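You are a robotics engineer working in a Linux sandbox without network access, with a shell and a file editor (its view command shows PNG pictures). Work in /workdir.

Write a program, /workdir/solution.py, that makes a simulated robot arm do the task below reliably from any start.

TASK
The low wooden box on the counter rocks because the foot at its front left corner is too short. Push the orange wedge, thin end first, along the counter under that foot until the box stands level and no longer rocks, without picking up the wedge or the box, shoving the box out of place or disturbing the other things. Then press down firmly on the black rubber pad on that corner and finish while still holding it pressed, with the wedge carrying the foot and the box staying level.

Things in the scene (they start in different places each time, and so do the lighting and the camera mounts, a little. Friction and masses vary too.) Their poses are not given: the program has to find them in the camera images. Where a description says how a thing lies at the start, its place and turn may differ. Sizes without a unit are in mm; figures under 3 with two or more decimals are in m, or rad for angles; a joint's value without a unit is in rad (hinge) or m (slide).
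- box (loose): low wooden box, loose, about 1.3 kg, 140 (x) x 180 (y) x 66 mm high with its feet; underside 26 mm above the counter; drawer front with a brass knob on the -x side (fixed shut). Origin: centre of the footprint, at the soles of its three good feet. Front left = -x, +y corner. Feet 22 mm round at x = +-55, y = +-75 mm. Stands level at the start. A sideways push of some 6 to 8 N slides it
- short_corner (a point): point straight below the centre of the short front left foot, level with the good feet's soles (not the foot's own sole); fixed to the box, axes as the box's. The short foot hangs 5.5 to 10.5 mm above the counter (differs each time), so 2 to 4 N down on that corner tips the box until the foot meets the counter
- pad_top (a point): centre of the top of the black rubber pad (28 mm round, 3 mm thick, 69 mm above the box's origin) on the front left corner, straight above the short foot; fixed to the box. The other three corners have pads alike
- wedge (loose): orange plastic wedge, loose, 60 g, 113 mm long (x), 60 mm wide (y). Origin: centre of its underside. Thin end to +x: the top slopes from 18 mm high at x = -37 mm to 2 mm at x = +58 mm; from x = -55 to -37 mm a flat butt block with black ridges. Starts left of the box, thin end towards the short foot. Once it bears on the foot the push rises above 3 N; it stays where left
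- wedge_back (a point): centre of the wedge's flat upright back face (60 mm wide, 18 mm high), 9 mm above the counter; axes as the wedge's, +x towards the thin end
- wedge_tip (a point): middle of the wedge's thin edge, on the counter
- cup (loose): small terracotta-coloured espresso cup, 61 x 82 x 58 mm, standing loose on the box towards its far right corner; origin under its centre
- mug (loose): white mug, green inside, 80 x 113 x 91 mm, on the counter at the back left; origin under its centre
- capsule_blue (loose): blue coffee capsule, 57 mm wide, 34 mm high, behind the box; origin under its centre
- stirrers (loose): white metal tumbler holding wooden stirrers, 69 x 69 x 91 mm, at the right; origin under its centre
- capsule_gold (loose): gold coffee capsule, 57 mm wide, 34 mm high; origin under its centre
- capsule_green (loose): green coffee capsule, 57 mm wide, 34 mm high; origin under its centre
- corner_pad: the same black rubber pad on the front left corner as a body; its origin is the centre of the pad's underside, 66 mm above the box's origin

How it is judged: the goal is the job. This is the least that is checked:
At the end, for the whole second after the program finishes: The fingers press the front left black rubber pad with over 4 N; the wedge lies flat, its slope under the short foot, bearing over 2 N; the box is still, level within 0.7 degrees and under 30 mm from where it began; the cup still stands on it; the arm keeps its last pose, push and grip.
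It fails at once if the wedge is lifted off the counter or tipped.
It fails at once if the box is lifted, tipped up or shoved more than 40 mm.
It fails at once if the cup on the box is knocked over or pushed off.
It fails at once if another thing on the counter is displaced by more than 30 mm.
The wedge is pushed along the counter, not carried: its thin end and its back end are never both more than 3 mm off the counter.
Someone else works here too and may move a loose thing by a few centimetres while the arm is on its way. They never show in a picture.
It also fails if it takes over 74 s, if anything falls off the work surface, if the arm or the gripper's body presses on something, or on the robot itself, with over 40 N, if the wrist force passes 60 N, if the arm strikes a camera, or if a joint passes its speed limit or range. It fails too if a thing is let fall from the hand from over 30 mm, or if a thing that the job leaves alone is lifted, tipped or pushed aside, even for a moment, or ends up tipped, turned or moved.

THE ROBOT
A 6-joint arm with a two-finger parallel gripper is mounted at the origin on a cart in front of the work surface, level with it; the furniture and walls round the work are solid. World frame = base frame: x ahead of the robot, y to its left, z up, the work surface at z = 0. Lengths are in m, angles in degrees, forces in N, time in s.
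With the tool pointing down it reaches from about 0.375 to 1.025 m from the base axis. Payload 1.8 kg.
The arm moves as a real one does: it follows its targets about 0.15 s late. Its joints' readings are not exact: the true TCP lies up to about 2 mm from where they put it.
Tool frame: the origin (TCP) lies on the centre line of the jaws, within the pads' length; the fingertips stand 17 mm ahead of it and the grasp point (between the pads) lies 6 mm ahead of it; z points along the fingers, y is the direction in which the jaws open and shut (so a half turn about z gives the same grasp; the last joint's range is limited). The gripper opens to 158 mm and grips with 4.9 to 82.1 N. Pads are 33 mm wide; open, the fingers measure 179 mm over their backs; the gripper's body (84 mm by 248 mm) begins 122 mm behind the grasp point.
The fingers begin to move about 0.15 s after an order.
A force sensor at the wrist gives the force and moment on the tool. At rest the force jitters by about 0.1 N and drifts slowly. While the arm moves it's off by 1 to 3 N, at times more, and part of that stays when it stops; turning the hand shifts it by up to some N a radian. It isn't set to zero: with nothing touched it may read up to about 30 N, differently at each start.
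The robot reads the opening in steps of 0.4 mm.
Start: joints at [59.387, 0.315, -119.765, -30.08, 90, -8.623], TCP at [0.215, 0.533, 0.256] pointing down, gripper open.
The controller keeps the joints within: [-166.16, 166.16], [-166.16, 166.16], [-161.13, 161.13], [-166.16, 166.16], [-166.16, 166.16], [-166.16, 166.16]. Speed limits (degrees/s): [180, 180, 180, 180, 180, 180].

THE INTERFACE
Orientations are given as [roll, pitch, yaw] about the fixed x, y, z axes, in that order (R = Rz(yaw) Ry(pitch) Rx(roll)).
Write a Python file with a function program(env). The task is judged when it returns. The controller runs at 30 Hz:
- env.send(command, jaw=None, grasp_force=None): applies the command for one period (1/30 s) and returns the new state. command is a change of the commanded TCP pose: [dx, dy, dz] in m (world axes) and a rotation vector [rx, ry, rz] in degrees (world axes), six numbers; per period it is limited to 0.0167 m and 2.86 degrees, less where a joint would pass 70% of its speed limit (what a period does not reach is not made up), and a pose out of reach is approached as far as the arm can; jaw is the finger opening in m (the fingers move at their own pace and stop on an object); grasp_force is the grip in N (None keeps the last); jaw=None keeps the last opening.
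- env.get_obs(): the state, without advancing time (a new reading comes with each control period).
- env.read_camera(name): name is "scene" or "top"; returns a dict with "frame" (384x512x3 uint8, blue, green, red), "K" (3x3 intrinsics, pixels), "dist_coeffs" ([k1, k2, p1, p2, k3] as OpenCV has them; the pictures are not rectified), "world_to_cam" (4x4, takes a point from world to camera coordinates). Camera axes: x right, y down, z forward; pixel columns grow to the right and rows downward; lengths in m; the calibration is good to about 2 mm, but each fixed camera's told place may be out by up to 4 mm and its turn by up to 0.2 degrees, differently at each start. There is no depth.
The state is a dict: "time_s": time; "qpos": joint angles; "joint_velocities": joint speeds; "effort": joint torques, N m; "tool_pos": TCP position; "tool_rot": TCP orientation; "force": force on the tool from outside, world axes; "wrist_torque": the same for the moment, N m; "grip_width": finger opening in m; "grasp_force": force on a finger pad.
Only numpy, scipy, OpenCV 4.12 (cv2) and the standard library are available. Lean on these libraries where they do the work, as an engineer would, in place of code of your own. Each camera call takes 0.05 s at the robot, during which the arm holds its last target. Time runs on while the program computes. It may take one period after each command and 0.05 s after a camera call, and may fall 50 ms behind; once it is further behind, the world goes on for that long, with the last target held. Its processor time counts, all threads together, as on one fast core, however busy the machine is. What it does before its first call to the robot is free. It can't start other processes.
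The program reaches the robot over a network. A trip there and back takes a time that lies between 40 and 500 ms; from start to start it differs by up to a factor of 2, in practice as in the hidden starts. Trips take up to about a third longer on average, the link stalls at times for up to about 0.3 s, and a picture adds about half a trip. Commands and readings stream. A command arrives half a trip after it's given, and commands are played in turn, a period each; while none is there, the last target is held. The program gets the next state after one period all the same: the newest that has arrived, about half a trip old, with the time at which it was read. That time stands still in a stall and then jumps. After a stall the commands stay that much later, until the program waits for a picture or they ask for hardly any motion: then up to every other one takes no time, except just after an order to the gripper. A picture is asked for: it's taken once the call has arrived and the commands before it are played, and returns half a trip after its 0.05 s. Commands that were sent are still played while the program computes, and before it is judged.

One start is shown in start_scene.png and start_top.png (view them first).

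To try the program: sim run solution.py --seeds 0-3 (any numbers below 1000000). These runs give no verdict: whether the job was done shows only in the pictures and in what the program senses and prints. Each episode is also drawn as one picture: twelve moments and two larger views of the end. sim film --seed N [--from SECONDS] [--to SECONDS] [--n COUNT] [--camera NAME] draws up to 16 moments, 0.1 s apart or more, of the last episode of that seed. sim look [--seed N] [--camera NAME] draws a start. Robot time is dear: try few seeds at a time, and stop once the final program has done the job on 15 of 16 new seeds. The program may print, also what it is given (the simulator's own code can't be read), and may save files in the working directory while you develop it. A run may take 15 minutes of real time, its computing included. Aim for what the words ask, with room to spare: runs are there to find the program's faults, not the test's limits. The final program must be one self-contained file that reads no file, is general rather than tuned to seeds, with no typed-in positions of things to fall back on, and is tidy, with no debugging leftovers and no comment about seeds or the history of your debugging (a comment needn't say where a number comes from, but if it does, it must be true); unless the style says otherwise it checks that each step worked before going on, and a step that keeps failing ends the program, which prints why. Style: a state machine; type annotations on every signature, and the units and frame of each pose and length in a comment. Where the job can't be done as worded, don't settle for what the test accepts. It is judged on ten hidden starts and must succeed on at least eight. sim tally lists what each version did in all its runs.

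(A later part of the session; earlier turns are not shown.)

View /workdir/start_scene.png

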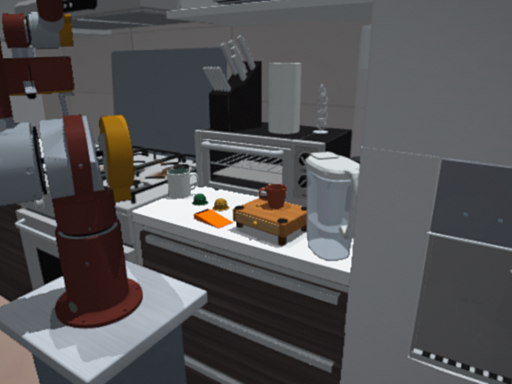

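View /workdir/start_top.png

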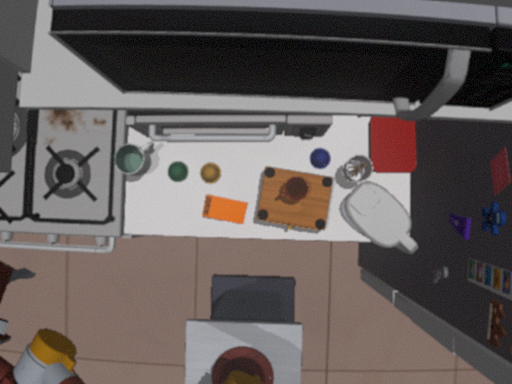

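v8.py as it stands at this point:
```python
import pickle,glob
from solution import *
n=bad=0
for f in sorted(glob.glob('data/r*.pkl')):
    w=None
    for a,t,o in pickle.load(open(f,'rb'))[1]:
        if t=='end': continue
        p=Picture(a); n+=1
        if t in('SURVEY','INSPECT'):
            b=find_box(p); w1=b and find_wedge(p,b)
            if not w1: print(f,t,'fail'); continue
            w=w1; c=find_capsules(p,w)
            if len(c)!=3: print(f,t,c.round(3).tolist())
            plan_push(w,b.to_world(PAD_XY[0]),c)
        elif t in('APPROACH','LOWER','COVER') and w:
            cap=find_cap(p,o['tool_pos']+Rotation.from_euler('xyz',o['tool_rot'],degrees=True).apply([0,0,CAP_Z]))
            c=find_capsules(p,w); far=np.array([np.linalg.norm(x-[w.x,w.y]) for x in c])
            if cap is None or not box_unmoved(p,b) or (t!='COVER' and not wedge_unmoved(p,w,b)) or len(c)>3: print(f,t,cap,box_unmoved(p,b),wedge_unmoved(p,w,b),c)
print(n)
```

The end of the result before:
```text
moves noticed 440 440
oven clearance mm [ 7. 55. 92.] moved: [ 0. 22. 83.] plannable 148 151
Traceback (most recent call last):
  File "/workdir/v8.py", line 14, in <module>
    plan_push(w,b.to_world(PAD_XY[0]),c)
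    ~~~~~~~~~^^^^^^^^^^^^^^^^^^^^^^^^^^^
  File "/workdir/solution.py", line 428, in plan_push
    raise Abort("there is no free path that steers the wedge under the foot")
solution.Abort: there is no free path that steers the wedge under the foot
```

```bash
cd /workdir; sed -i 's/^            plan_push(w,b.to_world(PAD_XY\[0\]),c)/            try: plan_push(w,b.to_world(PAD_XY[0]),c)\n            except Abort: print(f,"fail to plan")/' v8.py; python3 v8.py | grep -E "fail|None|False|^[0-9]"; awk 'length>100{print FILENAME": "FNR}' solution.py; sed -n 1,440p solution.py
```

```bash
cd /workdir; sed -n '440,$p' solution.py
```

```text
data/r1211.pkl fail to plan
data/r2504.pkl fail to plan
120
solution.py: 520
"""Push the wedge under the box's short foot, then hold the pad above that foot pressed.

The flat back of the shut fingers pushes the wedge's back face, so that the wedge turns
with the hand and can be steered at the foot. The gripper's long body lies along the push
and leans towards the robot, clear of the oven behind the counter. The last stretch is a
slow creep that ends when the wrist feels the foot. The fingers then press the pad, which
also tests whether the box still rocks.

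Unless a comment says otherwise: lengths in m, angles in rad, forces in N, times in s, all
in the world (= robot base) frame as the top camera sees it. A "hand pose" is
[x, y, z, heading, lean]: the point midway between the fingertips, the direction in which
the fingers' back faces, and the hand's roll about that direction (0 = pointing down).
"""
from __future__ import annotations

import itertools
from collections import Counter, deque
from dataclasses import dataclass
from enum import Enum, auto
from typing import Any, Callable, Optional

import cv2
import numpy as np
from scipy.ndimage import map_coordinates
from scipy.optimize import least_squares
from scipy.spatial.transform import Rotation

Array = np.ndarray

# Box, in m in the box frame. The first pad is the one above the short foot.
PAD_XY = np.array([[-0.055, 0.075], [0.055, 0.075], [0.055, -0.075], [-0.055, -0.075]])
PAD_Z, PAD_RADIUS = 0.069, 0.014
BOX_HALF_SIZE = np.array([0.070, 0.090])
FOOT_RADIUS = 0.011
FOOT_GAPS = (0.0055, 0.0105)  # least and greatest height of the short foot's sole

# Wedge, in m in the wedge frame (+x towards the thin end).
TIP_X, RAMP_X, BACK_X = 0.058, -0.037, -0.055
TIP_HEIGHT, BUTT_HEIGHT = 0.002, 0.018
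WEDGE_HALF_WIDTH = 0.030
WEDGE_MIDDLE = np.array([(TIP_X + BACK_X) / 2, 0.0])
WEDGE_HALF_SIZE = np.array([(TIP_X - BACK_X) / 2, WEDGE_HALF_WIDTH])
CENTROID_X = -0.013
# Wedge-frame x (m) of the foot's centre when the ramp meets the lowest and highest sole.
BEARS_FIRST_X, BEARS_LAST_X = FOOT_RADIUS + np.interp(
    FOOT_GAPS, [TIP_HEIGHT, BUTT_HEIGHT], [TIP_X, RAMP_X])

CAPSULE_RADIUS = 0.0285  # m

# Hand, in m in the tool frame.
FINGERTIP_Z = 0.017
FINGERS_HALF_SIZE = np.array([0.0105, 0.0165])  # shut: along the heading and across it
WRIST_Z = -0.28  # about where the wrist's axes meet
CAP_Z, CAP_RADIUS = -0.323, 0.030  # the yellow cap on top of the wrist
TOOL_IN_HAND = Rotation.from_euler("xyz", [np.pi, 0.0, np.pi / 2])
MIN_WRIST_REACH = 0.43  # m from the base axis: nearer, the elbow runs short of range
MAX_LEAN = np.radians(15.0)

# Heights of the fingertips, in m above the counter.
TRANSIT_Z = 0.135  # above the mug and the cup
HOVER_Z = 0.050  # above the wedge and the capsules
PUSH_Z = 0.006  # of their lowest corner
ABOVE_PAD_Z = PAD_Z + 0.022
LOOKOUT = np.array([0.0, 0.11])  # m, world xy from the wedge's back: the hand hides none of it

# Pushing. The *_X values are in m in the wedge frame.
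CONTACT_X = BACK_X - FINGERS_HALF_SIZE[0]  # fingertips, on the back face
STANDOFFS = np.linspace(0.014, 0.003, 23)  # m from the back face, to choose from for going down
CREEP_FROM_X = BEARS_FIRST_X + 0.006  # foot's centre, where the creep starts
CREEP_TO_X = BEARS_LAST_X - 0.008  # foot's centre, where the creep gives up
TURN_RADII = (np.inf, 0.6, 0.35, 0.25, 0.18, 0.13, 0.10, 0.08)  # m
TURN_OFFSET = 0.08  # m off the wedge's axis that the fingers push, per rad of turn
MAX_OFFSET = 0.009  # m
PATH_STEP = 0.001  # m between the poses of a planned push
MIN_STROKE = 0.012  # m; a shorter way to the foot is left to the creep
WANTED_GAP = 0.008  # m from the capsules
MAX_MISS = WEDGE_HALF_WIDTH - FOOT_RADIUS  # m, foot's centre from the wedge's axis
UNMOVED = 0.005  # m; a thing seen within this of its last place has not been moved
MAX_SHIFT = 0.025  # m that the wedge may shove the box
BEARING_FORCE = 2.0  # N against the push
BUMP_FORCE = 7.0  # N, a contact where none is expected

# Pressing.
PAD_HEIGHT_ERROR = 0.004  # m, searched above and below the pad's nominal height
TOUCH_FORCE = 1.2  # N
PRESS_FORCE, PRESS_TOLERANCE = 10.0, 2.0  # N
PRESS_SLANT = 1.0  # m towards the base per m down: the loaded arm flexes outwards
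PRESS_STIFFNESS = 8.5e3  # N per m of descent, roughly
MAX_SINK = 0.001  # m the fingers may sink after touching; more means that the box rocks

# Speeds in m/s, rad/s for turning.
TRAVEL_SPEED, NEAR_SPEED, PUSH_SPEED = 0.20, 0.05, 0.02
CREEP_SPEED, TOUCH_SPEED = 0.003, 0.0008
TURN_SPEED = np.radians(50.0)

PERIOD = 1.0 / 30.0  # s
RAMP_TIME = 0.35  # s to reach full speed
TIME_LIMIT = 72.0  # s
MAX_RETRIES = 3


class Abort(Exception):
    """The job cannot go on; the message says why."""


# ---------------------------------------------------------------- geometry

def unit(angle: float) -> Array:
    """Unit vector in the plane at `angle` (rad) from +x."""
    return np.array([np.cos(angle), np.sin(angle)])


def wrap(angle: float) -> float:
    """The same angle (rad) within +-pi."""
    return (angle + np.pi) % (2 * np.pi) - np.pi


def direction(vector: Array) -> float:
    """Angle (rad) of a plane vector from +x."""
    return float(np.arctan2(vector[1], vector[0]))


def rectangle_distance(points: Array, centre: Array, half_size: Array) -> Array:
    """Distance (m) of points from an axis-aligned rectangle in their frame; 0 inside it."""
    return np.linalg.norm(np.maximum(np.abs(points - centre) - half_size, 0.0), axis=-1)


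@dataclass(frozen=True)
class Pose:
    """A thing's frame on the counter: origin (m) and yaw (rad) in the world frame."""

    x: float
    y: float
    yaw: float

    def axes(self) -> Array:
        """The thing's x and y axes, as rows, in the world frame."""
        return np.array([unit(self.yaw), unit(self.yaw + np.pi / 2)])

    def to_world(self, points: Any) -> Array:
        """xy points (m) from the thing's frame to the world frame."""
        return np.asarray(points) @ self.axes() + [self.x, self.y]

    def to_local(self, points: Any) -> Array:
        """xy points (m) from the world frame to the thing's frame."""
        return (np.asarray(points) - [self.x, self.y]) @ self.axes().T


# ---------------------------------------------------------------- vision

class Picture:
    """A camera frame with its calibration."""

    def __init__(self, shot: dict[str, Any]) -> None:
        self.matrix = np.asarray(shot["K"], float)
        self.distortion = np.asarray(shot["dist_coeffs"], float)
        self.world_to_cam = np.asarray(shot["world_to_cam"], float)
        self.cam_to_world = np.linalg.inv(self.world_to_cam)
        smooth = cv2.GaussianBlur(shot["frame"], (3, 3), 0.6)
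        self.hsv = cv2.cvtColor(smooth, cv2.COLOR_BGR2HSV)
        light = (shot["frame"].astype(np.float32) / 255.0) ** 2.2
        self.tint = smooth[..., 2].astype(int) - smooth[..., 0]  # red less blue, in grey levels
        self.warmth = light[..., 2] - light[..., 0]  # red less blue, in linear light

    def sample(self, channel: Array, xy: Array, z: Any) -> Array:
        """Values of an image channel at world points xy, z (m)."""
        points = np.column_stack([xy.reshape(-1, 2), np.broadcast_to(z, xy.shape[:-1]).ravel()])
        in_camera = points @ self.world_to_cam[:3, :3].T + self.world_to_cam[:3, 3]
        pixels = cv2.projectPoints(in_camera, np.zeros(3), np.zeros(3),
                                   self.matrix, self.distortion)[0].reshape(xy.shape)
        return map_coordinates(channel, [pixels[..., 1], pixels[..., 0]], order=1, mode="nearest")

    def locate(self, pixels: Array, z: float) -> Array:
        """World xy (m) at which the pixels' rays meet the world height z (m)."""
        if len(pixels) == 0:
            return np.empty((0, 2))
        flat = cv2.undistortPoints(np.asarray(pixels, float).reshape(-1, 1, 2),
                                   self.matrix, self.distortion).reshape(-1, 2)
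        camera = self.cam_to_world
        rays = np.column_stack([flat, np.ones(len(flat))]) @ camera[:3, :3].T
        return camera[:2, 3] + rays[:, :2] * (z - camera[2, 3]) / rays[:, 2:]

    def mask(self, low: tuple[int, int, int], high: tuple[int, int, int]) -> Array:
        """Mask of the pixels within an HSV range."""
        return cv2.inRange(self.hsv, low, high)


def outlines(mask: Array, min_area: float) -> list[Array]:
    """Pixel outlines of the blobs over min_area (px), without specks and thin bridges."""
    kernel = cv2.getStructuringElement(cv2.MORPH_ELLIPSE, (5, 5))
    opened = cv2.morphologyEx(mask, cv2.MORPH_OPEN, kernel)
    found = cv2.findContours(opened, cv2.RETR_LIST, cv2.CHAIN_APPROX_NONE)[0]
    return sorted((c for c in found if cv2.contourArea(c) > min_area),
                  key=cv2.contourArea, reverse=True)


def find_discs(picture: Picture, masks: list[Array], radius: float, z: float) -> Array:
    """World xy (m) of the round blobs of about `radius` (m) at world height z (m).

    A blob that shows in several of the masks is taken from the first.
    """
    centres: list[Array] = []
    for outline in itertools.chain.from_iterable(outlines(mask, 25) for mask in masks):
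        rim = picture.locate(outline, z).astype(np.float32)
        centre, reach = cv2.minEnclosingCircle(rim)
        is_disc = 0.65 < reach / radius < 1.15 and cv2.contourArea(rim) > 0.6 * np.pi * reach ** 2
        if is_disc and all(np.linalg.norm(other - centre) > radius for other in centres):
            centres.append(np.array(centre))
    return np.reshape(centres, (-1, 2))


def find_capsules(picture: Picture, wedge: Pose) -> Array:
    """World xy (m) of the gold, green and blue capsules in full view."""
    masks = [picture.mask((low, palest, 20), (high, 255, 255))
             for palest in (40, 75) for low, high in ((15, 30), (55, 90), (100, 135))]
    discs = find_discs(picture, masks, CAPSULE_RADIUS, 0.003)
    # In bright light a part of the wedge can pass for the gold capsule.
    return discs[rectangle_distance(wedge.to_local(discs), WEDGE_MIDDLE, WEDGE_HALF_SIZE) > 0.01]


def find_cap(picture: Picture, expected: Array) -> Optional[Array]:
    """How far (m, world xy) from its expected place (m, world xyz) the wrist's cap is seen."""
    steps, search = np.arange(-50, 51) * 0.001, 13
    grid = np.stack(np.meshgrid(steps, steps, indexing="ij"), -1)
    yellow = picture.mask((14, 100, 60), (30, 255, 255)).astype(np.float32)
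    patch = picture.sample(yellow, expected[:2] + grid, expected[2])
    disc = np.linalg.norm(grid[search:-search, search:-search], axis=-1) < CAP_RADIUS
    match = cv2.matchTemplate(patch, disc.astype(np.float32), cv2.TM_CCOEFF_NORMED)
    peak = np.array(np.unravel_index(match.argmax(), match.shape)) - search
    return peak * 0.001 if match.max() > 0.7 and np.abs(peak).max() < search else None


def find_pads(picture: Picture) -> Array:
    """World xy (m) of the black spots that could be the box's pads."""
    # Their shade varies with the sheen on them.
    masks = [((picture.hsv[..., 2] < lightest) & (picture.tint < 25)).astype(np.uint8)
             for lightest in (50, 65, 80, 95, 110)]
    return find_discs(picture, masks, PAD_RADIUS, PAD_Z)


def box_unmoved(picture: Picture, box: Pose) -> bool:
    """Whether a pad is seen where the box had one; the hand may hide the others."""
    distances = np.linalg.norm(box.to_world(PAD_XY)[:, None] - find_pads(picture), axis=2)
    return bool(np.any(distances < UNMOVED))


def find_box(picture: Picture) -> Optional[Pose]:
    """The box, from two or more of its black pads with wood between them."""
    spots = find_pads(picture)
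    wood = picture.mask((6, 80, 40), (22, 255, 255))
    lid = np.stack(np.meshgrid(np.linspace(-0.04, 0.04, 7), np.linspace(-0.08, 0.08, 11)), -1)
    best_score, best = 0.0, None
    for (a, b), (p, q) in itertools.product(itertools.permutations(spots, 2),
                                            itertools.combinations(PAD_XY, 2)):
        yaw = wrap(direction(b - a) - direction(q - p))
        if abs(np.linalg.norm(b - a) - np.linalg.norm(q - p)) > 0.005 or abs(yaw) > np.pi / 2:
            continue
        guess = Pose(*((a + b) / 2 - Pose(0.0, 0.0, yaw).to_world((p + q) / 2)), yaw)
        distances = np.linalg.norm(guess.to_world(PAD_XY)[:, None] - spots, axis=2)
        seen = distances.min(axis=1) < 0.006
        wood_share = np.mean(picture.sample(wood, guess.to_world(lid), PAD_Z) > 127)
        if wood_share > 0.4 and seen.sum() + wood_share > best_score:
            best_score = seen.sum() + wood_share
            best = guess, PAD_XY[seen], spots[distances.argmin(axis=1)[seen]]
    if best is None:
        return None
    guess, pads, matches = best
    fit = least_squares(lambda v: (Pose(*v).to_world(pads) - matches).ravel(),
                        [guess.x, guess.y, guess.yaw])
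    return Pose(*fit.x)


def box_distance(picture: Picture, box: Pose, points: Array) -> Array:
    """How far (m) points on the wedge (world xy, m) lie from the box, as the camera sees it."""
    eye = picture.cam_to_world[:3, 3]
    at_lid = eye[:2] + (points - eye[:2]) * (eye[2] - PAD_Z) / (eye[2] - BUTT_HEIGHT / 2)
    distances = rectangle_distance(box.to_local([points, at_lid]), np.zeros(2), BOX_HALF_SIZE)
    return distances.min(axis=0)


def find_wedge(picture: Picture, box: Pose) -> Optional[Pose]:
    """The wedge, left of the box and maybe partly under it, thin end towards the short foot."""
    foot = box.to_world(PAD_XY[0])
    orange = picture.mask((8, 100, 40), (23, 255, 255))
    rows, columns = np.nonzero(orange)
    spots = picture.locate(np.column_stack([columns, rows]), BUTT_HEIGHT / 2)
    on_box = box_distance(picture, box, spots) < 0.004
    orange[rows[on_box], columns[on_box]] = 0
    for outline in outlines(orange, 150):
        rim = picture.locate(outline, BUTT_HEIGHT / 2)
        centre, _, degrees = cv2.minAreaRect(rim.astype(np.float32))
        to_foot = direction(foot - centre)
        from_the_left = abs(wrap(to_foot - box.yaw + np.pi / 2)) < np.radians(60.0)
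        if not from_the_left or np.linalg.norm(foot - centre) > 0.2:
            continue
        skew = (np.radians(degrees) - to_foot + np.pi / 4) % (np.pi / 2) - np.pi / 4
        blob = Pose(*centre, to_foot + skew)
        local = blob.to_local(rim)
        if abs(np.ptp(local[:, 1]) / 2 - WEDGE_HALF_WIDTH) > 0.007:
            continue
        rear, front = local[:, 0].min(), local[:, 0].max()
        cut_off = box_distance(picture, box, rim).min() < 0.012
        origin_x = rear - 0.003 - BACK_X if cut_off else front + 0.002 - TIP_X
        wedge = fit_wedge(picture, Pose(*blob.to_world([origin_x, 0.0]), blob.yaw), box)
        if wedge is not None:
            return wedge
    return None


def scan_edge(picture: Picture, wedge: Pose, box: Pose,
              normal: tuple[int, int]) -> tuple[Array, Array]:
    """Look for the ramp's edge that has this outward normal (wedge frame) near a rough pose.

    Returns the model's points at which the edge is in view (m, wedge frame) and how far
    outside of them (m) it is seen.
    """
    if normal[1]:
        points = np.linspace([RAMP_X + 0.007, 0.0], [TIP_X - 0.007, 0.0], 20)
        points[:, 1] = normal[1] * WEDGE_HALF_WIDTH
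    else:
        points = np.linspace([0.0, -0.022], [0.0, 0.022], 10)
        points[:, 0] = TIP_X if normal[0] > 0 else RAMP_X
    offsets = np.linspace(-0.008, 0.008, 17)  # m along the normal
    scans = wedge.to_world(points[:, None] + np.outer(offsets, normal))
    heights = np.interp(points[:, :1], [RAMP_X, TIP_X], [BUTT_HEIGHT, TIP_HEIGHT])
    profiles = picture.sample(picture.warmth, scans, heights)
    inner, outer = profiles[:, :2].mean(axis=1), profiles[:, -2:].mean(axis=1)
    good = (inner > 0.1) & (outer < 0.5 * inner)
    good &= box_distance(picture, box, scans).min(axis=1) > 0.003
    covered = (profiles[good] - outer[good, None]) / (inner - outer)[good, None]
    return points[good], offsets[0] + np.ptp(offsets) * covered.mean(axis=1)


def fit_wedge(picture: Picture, wedge: Pose, box: Pose) -> Optional[Pose]:
    """Refine a rough pose on the ramp's sides and on its thin end or, failing that, its top."""
    for _ in range(3):
        left, right, tip, top = ((*scan_edge(picture, wedge, box, normal), normal)
                                 for normal in ((0, 1), (0, -1), (1, 0), (-1, 0)))
        end = tip if len(tip[0]) >= 4 else top
        if len(left[0]) + len(right[0]) < 8 or len(end[0]) < 4:
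            return None
        edges = [(wedge.to_world(points + np.outer(shifts, normal)), points, normal)
                 for points, shifts, normal in (left, right, end)]
        fit = least_squares(
            lambda v: np.concatenate([(Pose(*v).to_local(seen) - points) @ normal
                                      for seen, points, normal in edges]),
            [wedge.x, wedge.y, wedge.yaw], loss="soft_l1", f_scale=0.0005)
        wedge = Pose(fit.x[0], fit.x[1], wrap(fit.x[2]))
    return wedge if np.median(np.abs(fit.fun)) < 0.0015 else None


def wedge_unmoved(picture: Picture, wedge: Pose, box: Pose) -> bool:
    """False if the thin end, which is all the hand leaves in view, is not where it was."""
    ahead = wedge.to_world(np.linspace([TIP_X + 0.008, -0.022], [TIP_X + 0.008, 0.022], 10))
    in_view = np.sum(box_distance(picture, box, ahead) > 0.003)
    if in_view < 3:
        return True  # the box hides it: nothing can be told
    tip, left, right = (np.sum(np.abs(scan_edge(picture, wedge, box, normal)[1]) < UNMOVED)
                        for normal in ((1, 0), (0, 1), (0, -1)))
    return bool(tip >= in_view / 2 and left + right >= 3)


# ---------------------------------------------------------------- planning

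def steer_path(wedge: Pose, foot: Array, radius: float) -> list[Pose]:
    """Wedge poses, PATH_STEP apart, that turn towards the foot (world xy, m) and pass under it.

    The centroid moves along the wedge's axis on arcs no tighter than `radius` (m), which
    asks for no sideways friction at the fingers.
    """
    path = [wedge]
    while path[-1].to_local(foot)[0] > CREEP_TO_X:
        centroid, yaw = path[-1].to_world([CENTROID_X, 0.0]), path[-1].yaw
        yaw += np.clip(wrap(direction(foot - centroid) - yaw),
                       -PATH_STEP / radius, PATH_STEP / radius)
        path.append(Pose(*(centroid + (PATH_STEP - CENTROID_X) * unit(yaw)), yaw))
    return path


@dataclass(frozen=True)
class Push:
    """A planned push."""

    path: list[Pose]  # of the wedge
    offset: float  # m, the fingers' y in the wedge frame
    standoff: float  # m from the back face at which they go down
    lean: float  # rad

    def hand(self, z: float, gap: float = 0.0, index: int = 0) -> Array:
        """Hand pose `gap` (m) behind the wedge at path[index], lowest corner at world z (m)."""
        wedge = self.path[index]
        xy = wedge.to_world([CONTACT_X - gap, self.offset])
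        return np.array([*xy, z + FINGERS_HALF_SIZE[1] * np.sin(self.lean), wedge.yaw, self.lean])

    def clearance(self, capsules: Array) -> float:
        """Least gap (m) from the wedge and the fingers to the capsules (world xy, m)."""
        local = np.array([pose.to_local(capsules) for pose in self.path])
        wedge = rectangle_distance(local, WEDGE_MIDDLE, WEDGE_HALF_SIZE).min(initial=np.inf)
        return min(wedge - CAPSULE_RADIUS, finger_clearance(local, 0.0, self.offset),
                   finger_clearance(local[0], self.standoff, self.offset))


def finger_clearance(capsules: Array, gap: float, offset: float) -> float:
    """Least distance (m) to capsules from fingers `gap` behind the wedge; m, wedge frame."""
    fingers = np.array([CONTACT_X - gap, offset])
    distances = rectangle_distance(capsules, fingers, FINGERS_HALF_SIZE)
    return distances.min(initial=np.inf) - CAPSULE_RADIUS


def plan_push(wedge: Pose, foot: Array, capsules: Array) -> Push:
    """The gentlest push that centres the wedge under the foot and keeps off the capsules."""
    best_cost, best = np.inf, None
    for radius in TURN_RADII:
        path = steer_path(wedge, foot, radius)
        offset = np.clip(TURN_OFFSET * (wedge.yaw - path[-1].yaw), -MAX_OFFSET, MAX_OFFSET)
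        spare_reach = np.linalg.norm(path[-1].to_world([CONTACT_X, 0.0])) - MIN_WRIST_REACH
        # With a capsule close behind, the fingers go down midway between it and the wedge.
        standoff = max(STANDOFFS, key=lambda gap: min(
            gap, finger_clearance(wedge.to_local(capsules), gap, offset) + 0.001))
        push = Push(path, offset, standoff, np.clip(spare_reach / -WRIST_Z, 0.0, MAX_LEAN))
        seen = np.array([pose.to_local(foot) for pose in path])  # m, wedge frame
        miss = np.abs(seen[seen[:, 0] <= BEARS_FIRST_X, 1]).max()
        room = push.clearance(capsules)
        cost = max(miss, 0.002) - 2.0 * min(room, WANTED_GAP)
        if miss < MAX_MISS and room > 0.0 and cost < best_cost:
            best_cost, best = cost, push
    if best is None:
        raise Abort("there is no free path that steers the wedge under the foot")
    return best


# ---------------------------------------------------------------- arm

def tool_frame(hand: Array) -> tuple[Array, Rotation]:
    """The TCP's position (m) and orientation in the world frame for a hand pose."""
    rotation = Rotation.from_euler("xyz", [hand[4], 0.0, hand[3]]) * TOOL_IN_HAND
    return hand[:3] - rotation.apply([0.0, 0.0, FINGERTIP_Z]), rotation


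class Arm:
```

```text
class Arm:
    """Streams commands and keeps track of the commanded hand pose."""

    def __init__(self, env: Any) -> None:
        self.env = env
        self.state = env.get_obs()
        self.camera_shift = np.zeros(3)  # m, world axes: the camera's view less the joints'
        self.target = self.measured()  # hand pose
        self.forces: deque[Array] = deque([np.array(self.state["force"])], maxlen=30)
        self.stale = 0  # periods without a new reading

    def rotation(self) -> Rotation:
        """The tool's orientation in the world frame, as the joints report it."""
        return Rotation.from_euler("xyz", self.state["tool_rot"], degrees=True)

    def on_axis(self, z: float) -> Array:
        """World position (m), as the joints report it, of the tool frame's point [0, 0, z] (m)."""
        return self.state["tool_pos"] + self.rotation().apply([0.0, 0.0, z])

    def measured(self) -> Array:
        """The present hand pose."""
        lean, _, heading = (self.rotation() * TOOL_IN_HAND.inv()).as_euler("xyz")
        return np.array([*(self.on_axis(FINGERTIP_Z) + self.camera_shift), heading, lean])

    def force(self, readings: int = 3) -> Array:
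        """Mean of the latest raw force readings (N, world axes)."""
        return np.mean(list(self.forces)[-readings:], axis=0)

    def send(self, shift: Array, turn: Rotation) -> None:
        """One period with the fingers shut: shift (m) and turn the TCP, in world axes."""
        state = self.env.send(np.concatenate([shift, turn.as_rotvec(degrees=True)]), jaw=0.0)
        self.stale = self.stale + 1 if state["time_s"] <= self.state["time_s"] else 0
        self.state = state
        if not self.stale:
            self.forces.append(np.array(state["force"]))
        if state["time_s"] > TIME_LIMIT:
            raise Abort("out of time")

    def step(self, hand: Array) -> None:
        """Command a nearby hand pose for one period."""
        (old_place, old_turn), (place, turn) = tool_frame(self.target), tool_frame(hand)
        self.target = np.array(hand)
        self.send(place - old_place, turn * old_turn.inv())

    def hold(self, seconds: float) -> None:
        """Keep the target."""
        for _ in range(round(seconds / PERIOD)):
            self.send(np.zeros(3), Rotation.identity())

    def wait_out_stall(self) -> None:
        """Stand still for as long as no readings arrive."""
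        while self.stale > 2:
            self.hold(PERIOD)

    def follow(self, hands: list[Array], speed: float,
               until: Optional[Callable[[], bool]] = None) -> bool:
        """Move through hand poses at `speed` (m/s); True if `until` stopped the move."""
        path = np.array([self.target, *hands])
        legs = np.diff(path, axis=0)
        durations = np.maximum(np.linalg.norm(legs[:, :3], axis=1) / speed,
                               np.linalg.norm(legs[:, 3:], axis=1) / TURN_SPEED)
        times = np.concatenate([[0.0], np.cumsum(durations + 1e-9)])
        progress, rate = 0.0, 0.0
        while progress < times[-1]:
            braking = np.sqrt(2.0 * (times[-1] - progress) / RAMP_TIME)
            rate = min(1.0, rate + PERIOD / RAMP_TIME, braking)
            progress += rate * PERIOD
            self.step(np.array([np.interp(progress, times, column) for column in path.T]))
            if until is not None:
                self.wait_out_stall()
                if until():
                    return True
        return False

    def bump_guard(self) -> Callable[[], bool]:
        """A test for an unexpected contact, against the force read now."""
        free = self.force(6)
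        return lambda: bool(np.linalg.norm(self.force() - free) > BUMP_FORCE)

    def settle(self) -> dict[str, Any]:
        """Come to rest; the picture taken on the way also waits for the commands still in flight."""
        self.hold(0.35)
        shot = self.env.read_camera("top")
        self.hold(0.2)
        self.wait_out_stall()
        return shot

    def calibrate(self, picture: Picture) -> bool:
        """At rest in free space: take out any tilt; True if also lined up with the camera."""
        shift = find_cap(picture, self.on_axis(CAP_Z))
        if shift is not None:
            self.camera_shift[:2] = shift
        self.target = self.measured()
        self.send(np.zeros(3), tool_frame(self.target)[1] * self.rotation().inv())
        return shift is not None


# ---------------------------------------------------------------- state machine

class State(Enum):
    SURVEY = auto()  # find the wedge and the box, and plan the push
    RETREAT = auto()  # take the hand out of the camera's way
    APPROACH = auto()  # hover behind the wedge
    LOWER = auto()  # bring the fingertips down behind its back face
    STEER = auto()  # push its thin end up to the foot
    CREEP = auto()  # push on slowly until it bears on the foot
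    INSPECT = auto()  # see that the foot stands over its slope
    COVER = auto()  # hover over the pad
    TOUCH = auto()  # feel for the pad
    PRESS = auto()  # build up the force and check that the box does not rock
    DONE = auto()


class Job:
    """One method for each state; each checks its result and returns the next state."""

    wedge: Pose
    box: Pose
    push: Push

    def __init__(self, env: Any) -> None:
        self.arm = Arm(env)
        self.home = self.arm.measured()  # hand pose
        self.capsules = np.empty((0, 2))  # world xy, m
        self.unloaded = np.zeros(3)  # N, world axes: the reading just above the pad
        self.touch_z = PAD_Z  # m, world height of the fingertips on first touching the pad
        self.strokes = 0
        self.state = State.SURVEY
        self.retries: Counter[State] = Counter()

    def run(self) -> None:
        """Step through the states until the job is done."""
        handlers = {
            State.SURVEY: self.survey, State.RETREAT: self.retreat,
            State.APPROACH: self.approach, State.LOWER: self.lower, State.STEER: self.steer,
            State.CREEP: self.creep, State.INSPECT: self.inspect, State.COVER: self.cover,
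            State.TOUCH: self.touch, State.PRESS: self.press}
        while self.state is not State.DONE:
            self.state = handlers[self.state]()

    def retry(self, reason: str, resume: State) -> State:
        """Count a failure of the present state and go on from `resume`, or give up."""
        self.retries[self.state] += 1
        if self.retries[self.state] > MAX_RETRIES:
            raise Abort(reason)
        print(f"{self.state.name}: {reason}; going on from {resume.name}")
        return resume

    def locate_things(self) -> bool:
        """Stop and update the things' poses; False unless the box and the wedge are both seen."""
        picture = Picture(self.arm.settle())
        box = find_box(picture)
        wedge = find_wedge(picture, box) if box is not None else None
        if box is None or wedge is None:
            return False
        self.box, self.wedge = box, wedge
        self.note_capsules(picture)
        return True

    def note_capsules(self, picture: Picture) -> None:
        """Update the capsules in view; those the arm hides keep their last places."""
        seen = find_capsules(picture, self.wedge)
        hidden = [old for old in self.capsules
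                  if not np.any(np.linalg.norm(seen - old, axis=1) < 2 * CAPSULE_RADIUS)]
        self.capsules = np.vstack([seen, *hidden])

    def nothing_moved(self, picture: Picture) -> bool:
        """Whether the planned push still holds, as far as the lowered hand lets the camera see."""
        self.note_capsules(picture)
        return (wedge_unmoved(picture, self.wedge, self.box) and box_unmoved(picture, self.box)
                and self.push.clearance(self.capsules) > 0.0)

    def foot(self) -> Array:
        """World xy (m) of the short foot and of the pad above it."""
        return self.box.to_world(PAD_XY[0])

    def stroke_steps(self) -> int:
        """Index of the last pose of the planned push at which the wedge cannot yet bear."""
        return sum(pose.to_local(self.foot())[0] >= CREEP_FROM_X for pose in self.push.path[1:])

    def back_off(self) -> None:
        """Draw the fingers straight back from the wedge, so that they do not drag it up."""
        arm = self.arm
        arm.follow([arm.target - [*(0.009 * unit(arm.target[3])), 0.0, 0.0, 0.0]], NEAR_SPEED)
        arm.hold(0.2)

    def go_to_lookout(self) -> None:
        """Take the hand up and out of the camera's way."""
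        arm = self.arm
        raised, lookout = arm.target.copy(), arm.target.copy()
        raised[2] = max(raised[2], 0.1)
        lookout[:3] = *(self.wedge.to_world([BACK_X, 0.0]) + LOOKOUT), TRANSIT_Z
        arm.follow([raised, lookout], TRAVEL_SPEED)

    def press_direction(self) -> Array:
        """Change of hand pose per m of descent that loads the pad straight down."""
        return np.array([*(-PRESS_SLANT * unit(direction(self.foot()))), -1.0, 0.0, 0.0])

    def pad_search_start(self) -> Array:
        """Hand pose from which the slanting search meets the middle of a level box's pad."""
        on_pad = np.array([*self.foot(), PAD_Z, self.arm.target[3], 0.0])
        return on_pad - PAD_HEIGHT_ERROR * self.press_direction()

    def survey(self) -> State:
        if not self.locate_things():
            self.arm.follow([self.arm.target + (self.home - self.arm.target) / 4], TRAVEL_SPEED)
            return self.retry("cannot see both the wedge and the box", State.SURVEY)
        self.push = plan_push(self.wedge, self.foot(), self.capsules)
        return State.APPROACH

    def retreat(self) -> State:
        self.go_to_lookout()
        return State.SURVEY

    def approach(self) -> State:
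        arm, push = self.arm, self.push
        hover = push.hand(HOVER_Z, push.standoff)
        arm.follow([push.hand(TRANSIT_Z, push.standoff)], TRAVEL_SPEED)
        arm.follow([hover], TRAVEL_SPEED)
        picture = Picture(arm.settle())
        if np.linalg.norm((arm.measured() - hover)[:3]) > 0.01 or arm.state["grip_width"] > 0.003:
            return self.retry("the shut fingers did not arrive behind the wedge", State.RETREAT)
        if not arm.calibrate(picture) and push.standoff < STANDOFFS[0]:
            return self.retry("cannot place the hand well enough for a tight gap", State.RETREAT)
        if not self.nothing_moved(picture):
            return self.retry("something has been moved", State.RETREAT)
        return State.LOWER

    def lower(self) -> State:
        arm, push = self.arm, self.push
        way_down = [push.hand(z, push.standoff) for z in (HOVER_Z - 0.008, PUSH_Z)]
        speed = PUSH_SPEED if push.standoff < STANDOFFS[0] else NEAR_SPEED
        if arm.follow(way_down, speed, arm.bump_guard()):
            return self.retry("the fingers met something on the way down", State.RETREAT)
        if self.stroke_steps() * PATH_STEP < MIN_STROKE:
            return State.CREEP
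        if not self.nothing_moved(Picture(arm.settle())):
            return self.retry("something has been moved", State.RETREAT)
        return State.STEER

    def steer(self) -> State:
        self.strokes += 1
        if self.strokes > MAX_RETRIES:
            raise Abort("the wedge does not advance when pushed")
        steps = self.stroke_steps()
        hands = [self.push.hand(PUSH_Z, index=i) for i in range(steps + 1)]
        if self.arm.follow(hands, PUSH_SPEED, self.arm.bump_guard()):
            return self.retry("the wedge met something before the foot", State.RETREAT)
        self.back_off()
        self.wedge = self.push.path[steps]
        return State.RETREAT

    def creep(self) -> State:
        arm = self.arm
        arm.follow([self.push.hand(PUSH_Z, STANDOFFS[-1])], PUSH_SPEED)
        arm.settle()
        free = arm.force(6)

        def load() -> float:
            """Force (N) against the push."""
            return float((free - arm.force(4))[:2] @ unit(arm.target[3]))

        hands = deque(self.push.hand(PUSH_Z, index=i) for i in range(len(self.push.path)))
        while hands and arm.follow(list(hands), CREEP_SPEED, lambda: load() > BEARING_FORCE):
            arm.settle()
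            if load() > 0.7 * BEARING_FORCE:
                heading = arm.target[3]
                self.wedge = Pose(*(arm.target[:2] - CONTACT_X * unit(heading)), heading)
                self.back_off()
                return State.INSPECT
            self.retry("the load on the wedge did not last", State.CREEP)
            while hands and (hands[0] - arm.target)[:2] @ unit(arm.target[3]) <= 0.0:
                hands.popleft()
        self.back_off()
        return self.retry("the wedge never bore on the foot", State.RETREAT)

    def inspect(self) -> State:
        before = self.foot()
        self.go_to_lookout()
        if not self.locate_things():
            return self.retry("cannot see both the wedge and the box", State.INSPECT)
        shift = np.linalg.norm(self.foot() - before)
        if shift > MAX_SHIFT:
            raise Abort("the box has been shoved out of place")
        along, across = self.wedge.to_local(self.foot())
        if along > CREEP_FROM_X or abs(across) > MAX_MISS + 0.004:
            return self.retry("the wedge stopped without the foot on its slope", State.SURVEY)
        print(f"Seated: the foot is {1e3 * (TIP_X - along):.0f} mm up the wedge and "
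              f"{1e3 * abs(across):.0f} mm off its axis; the box shifted {1e3 * shift:.0f} mm.")
        return State.COVER

    def cover(self) -> State:
        arm, above = self.arm, self.pad_search_start()
        above[2] = ABOVE_PAD_Z
        arm.follow([above], TRAVEL_SPEED)
        picture = Picture(arm.settle())
        if np.linalg.norm((arm.measured() - above)[:3]) > 0.005:
            return self.retry("the fingers did not arrive over the pad", State.COVER)
        arm.calibrate(picture)
        if not box_unmoved(picture, self.box):
            return self.retry("the box has been moved", State.RETREAT)
        return State.TOUCH

    def touch(self) -> State:
        arm, start = self.arm, self.pad_search_start()
        before = arm.force(6)
        arm.follow([start], PUSH_SPEED)
        arm.settle()
        self.unloaded = arm.force(6)
        if self.unloaded[2] - before[2] > 3.0:
            raise Abort("the pad stands higher than on a level box")
        end = start + 2 * PAD_HEIGHT_ERROR * self.press_direction()
        speed = TOUCH_SPEED * np.hypot(1.0, PRESS_SLANT)
        if not arm.follow([end], speed, lambda: (arm.force() - self.unloaded)[2] > TOUCH_FORCE):
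            return self.retry("the pad lies lower than on a level box", State.RETREAT)
        self.touch_z = arm.measured()[2]
        return State.PRESS

    def press(self) -> State:
        arm = self.arm
        for _ in range(5):
            arm.settle()
            load = (arm.force(6) - self.unloaded)[2]
            if self.touch_z - arm.measured()[2] > MAX_SINK:
                return self.retry("the box still rocks", State.RETREAT)
            if abs(load - PRESS_FORCE) < PRESS_TOLERANCE:
                print(f"Done: the wedge carries the foot and the pad is held with {load:.1f} N.")
                return State.DONE
            descent = (PRESS_FORCE - load) / PRESS_STIFFNESS
            arm.follow([arm.target + descent * self.press_direction()], CREEP_SPEED)
        return self.retry("the force on the pad does not settle", State.RETREAT)


def program(env: Any) -> None:
    """Do the job, or stop and print why it cannot be done."""
    job = Job(env)
    try:
        job.run()
    except Abort as reason:
        print(f"Stopped in {job.state.name}: {reason}.")
```

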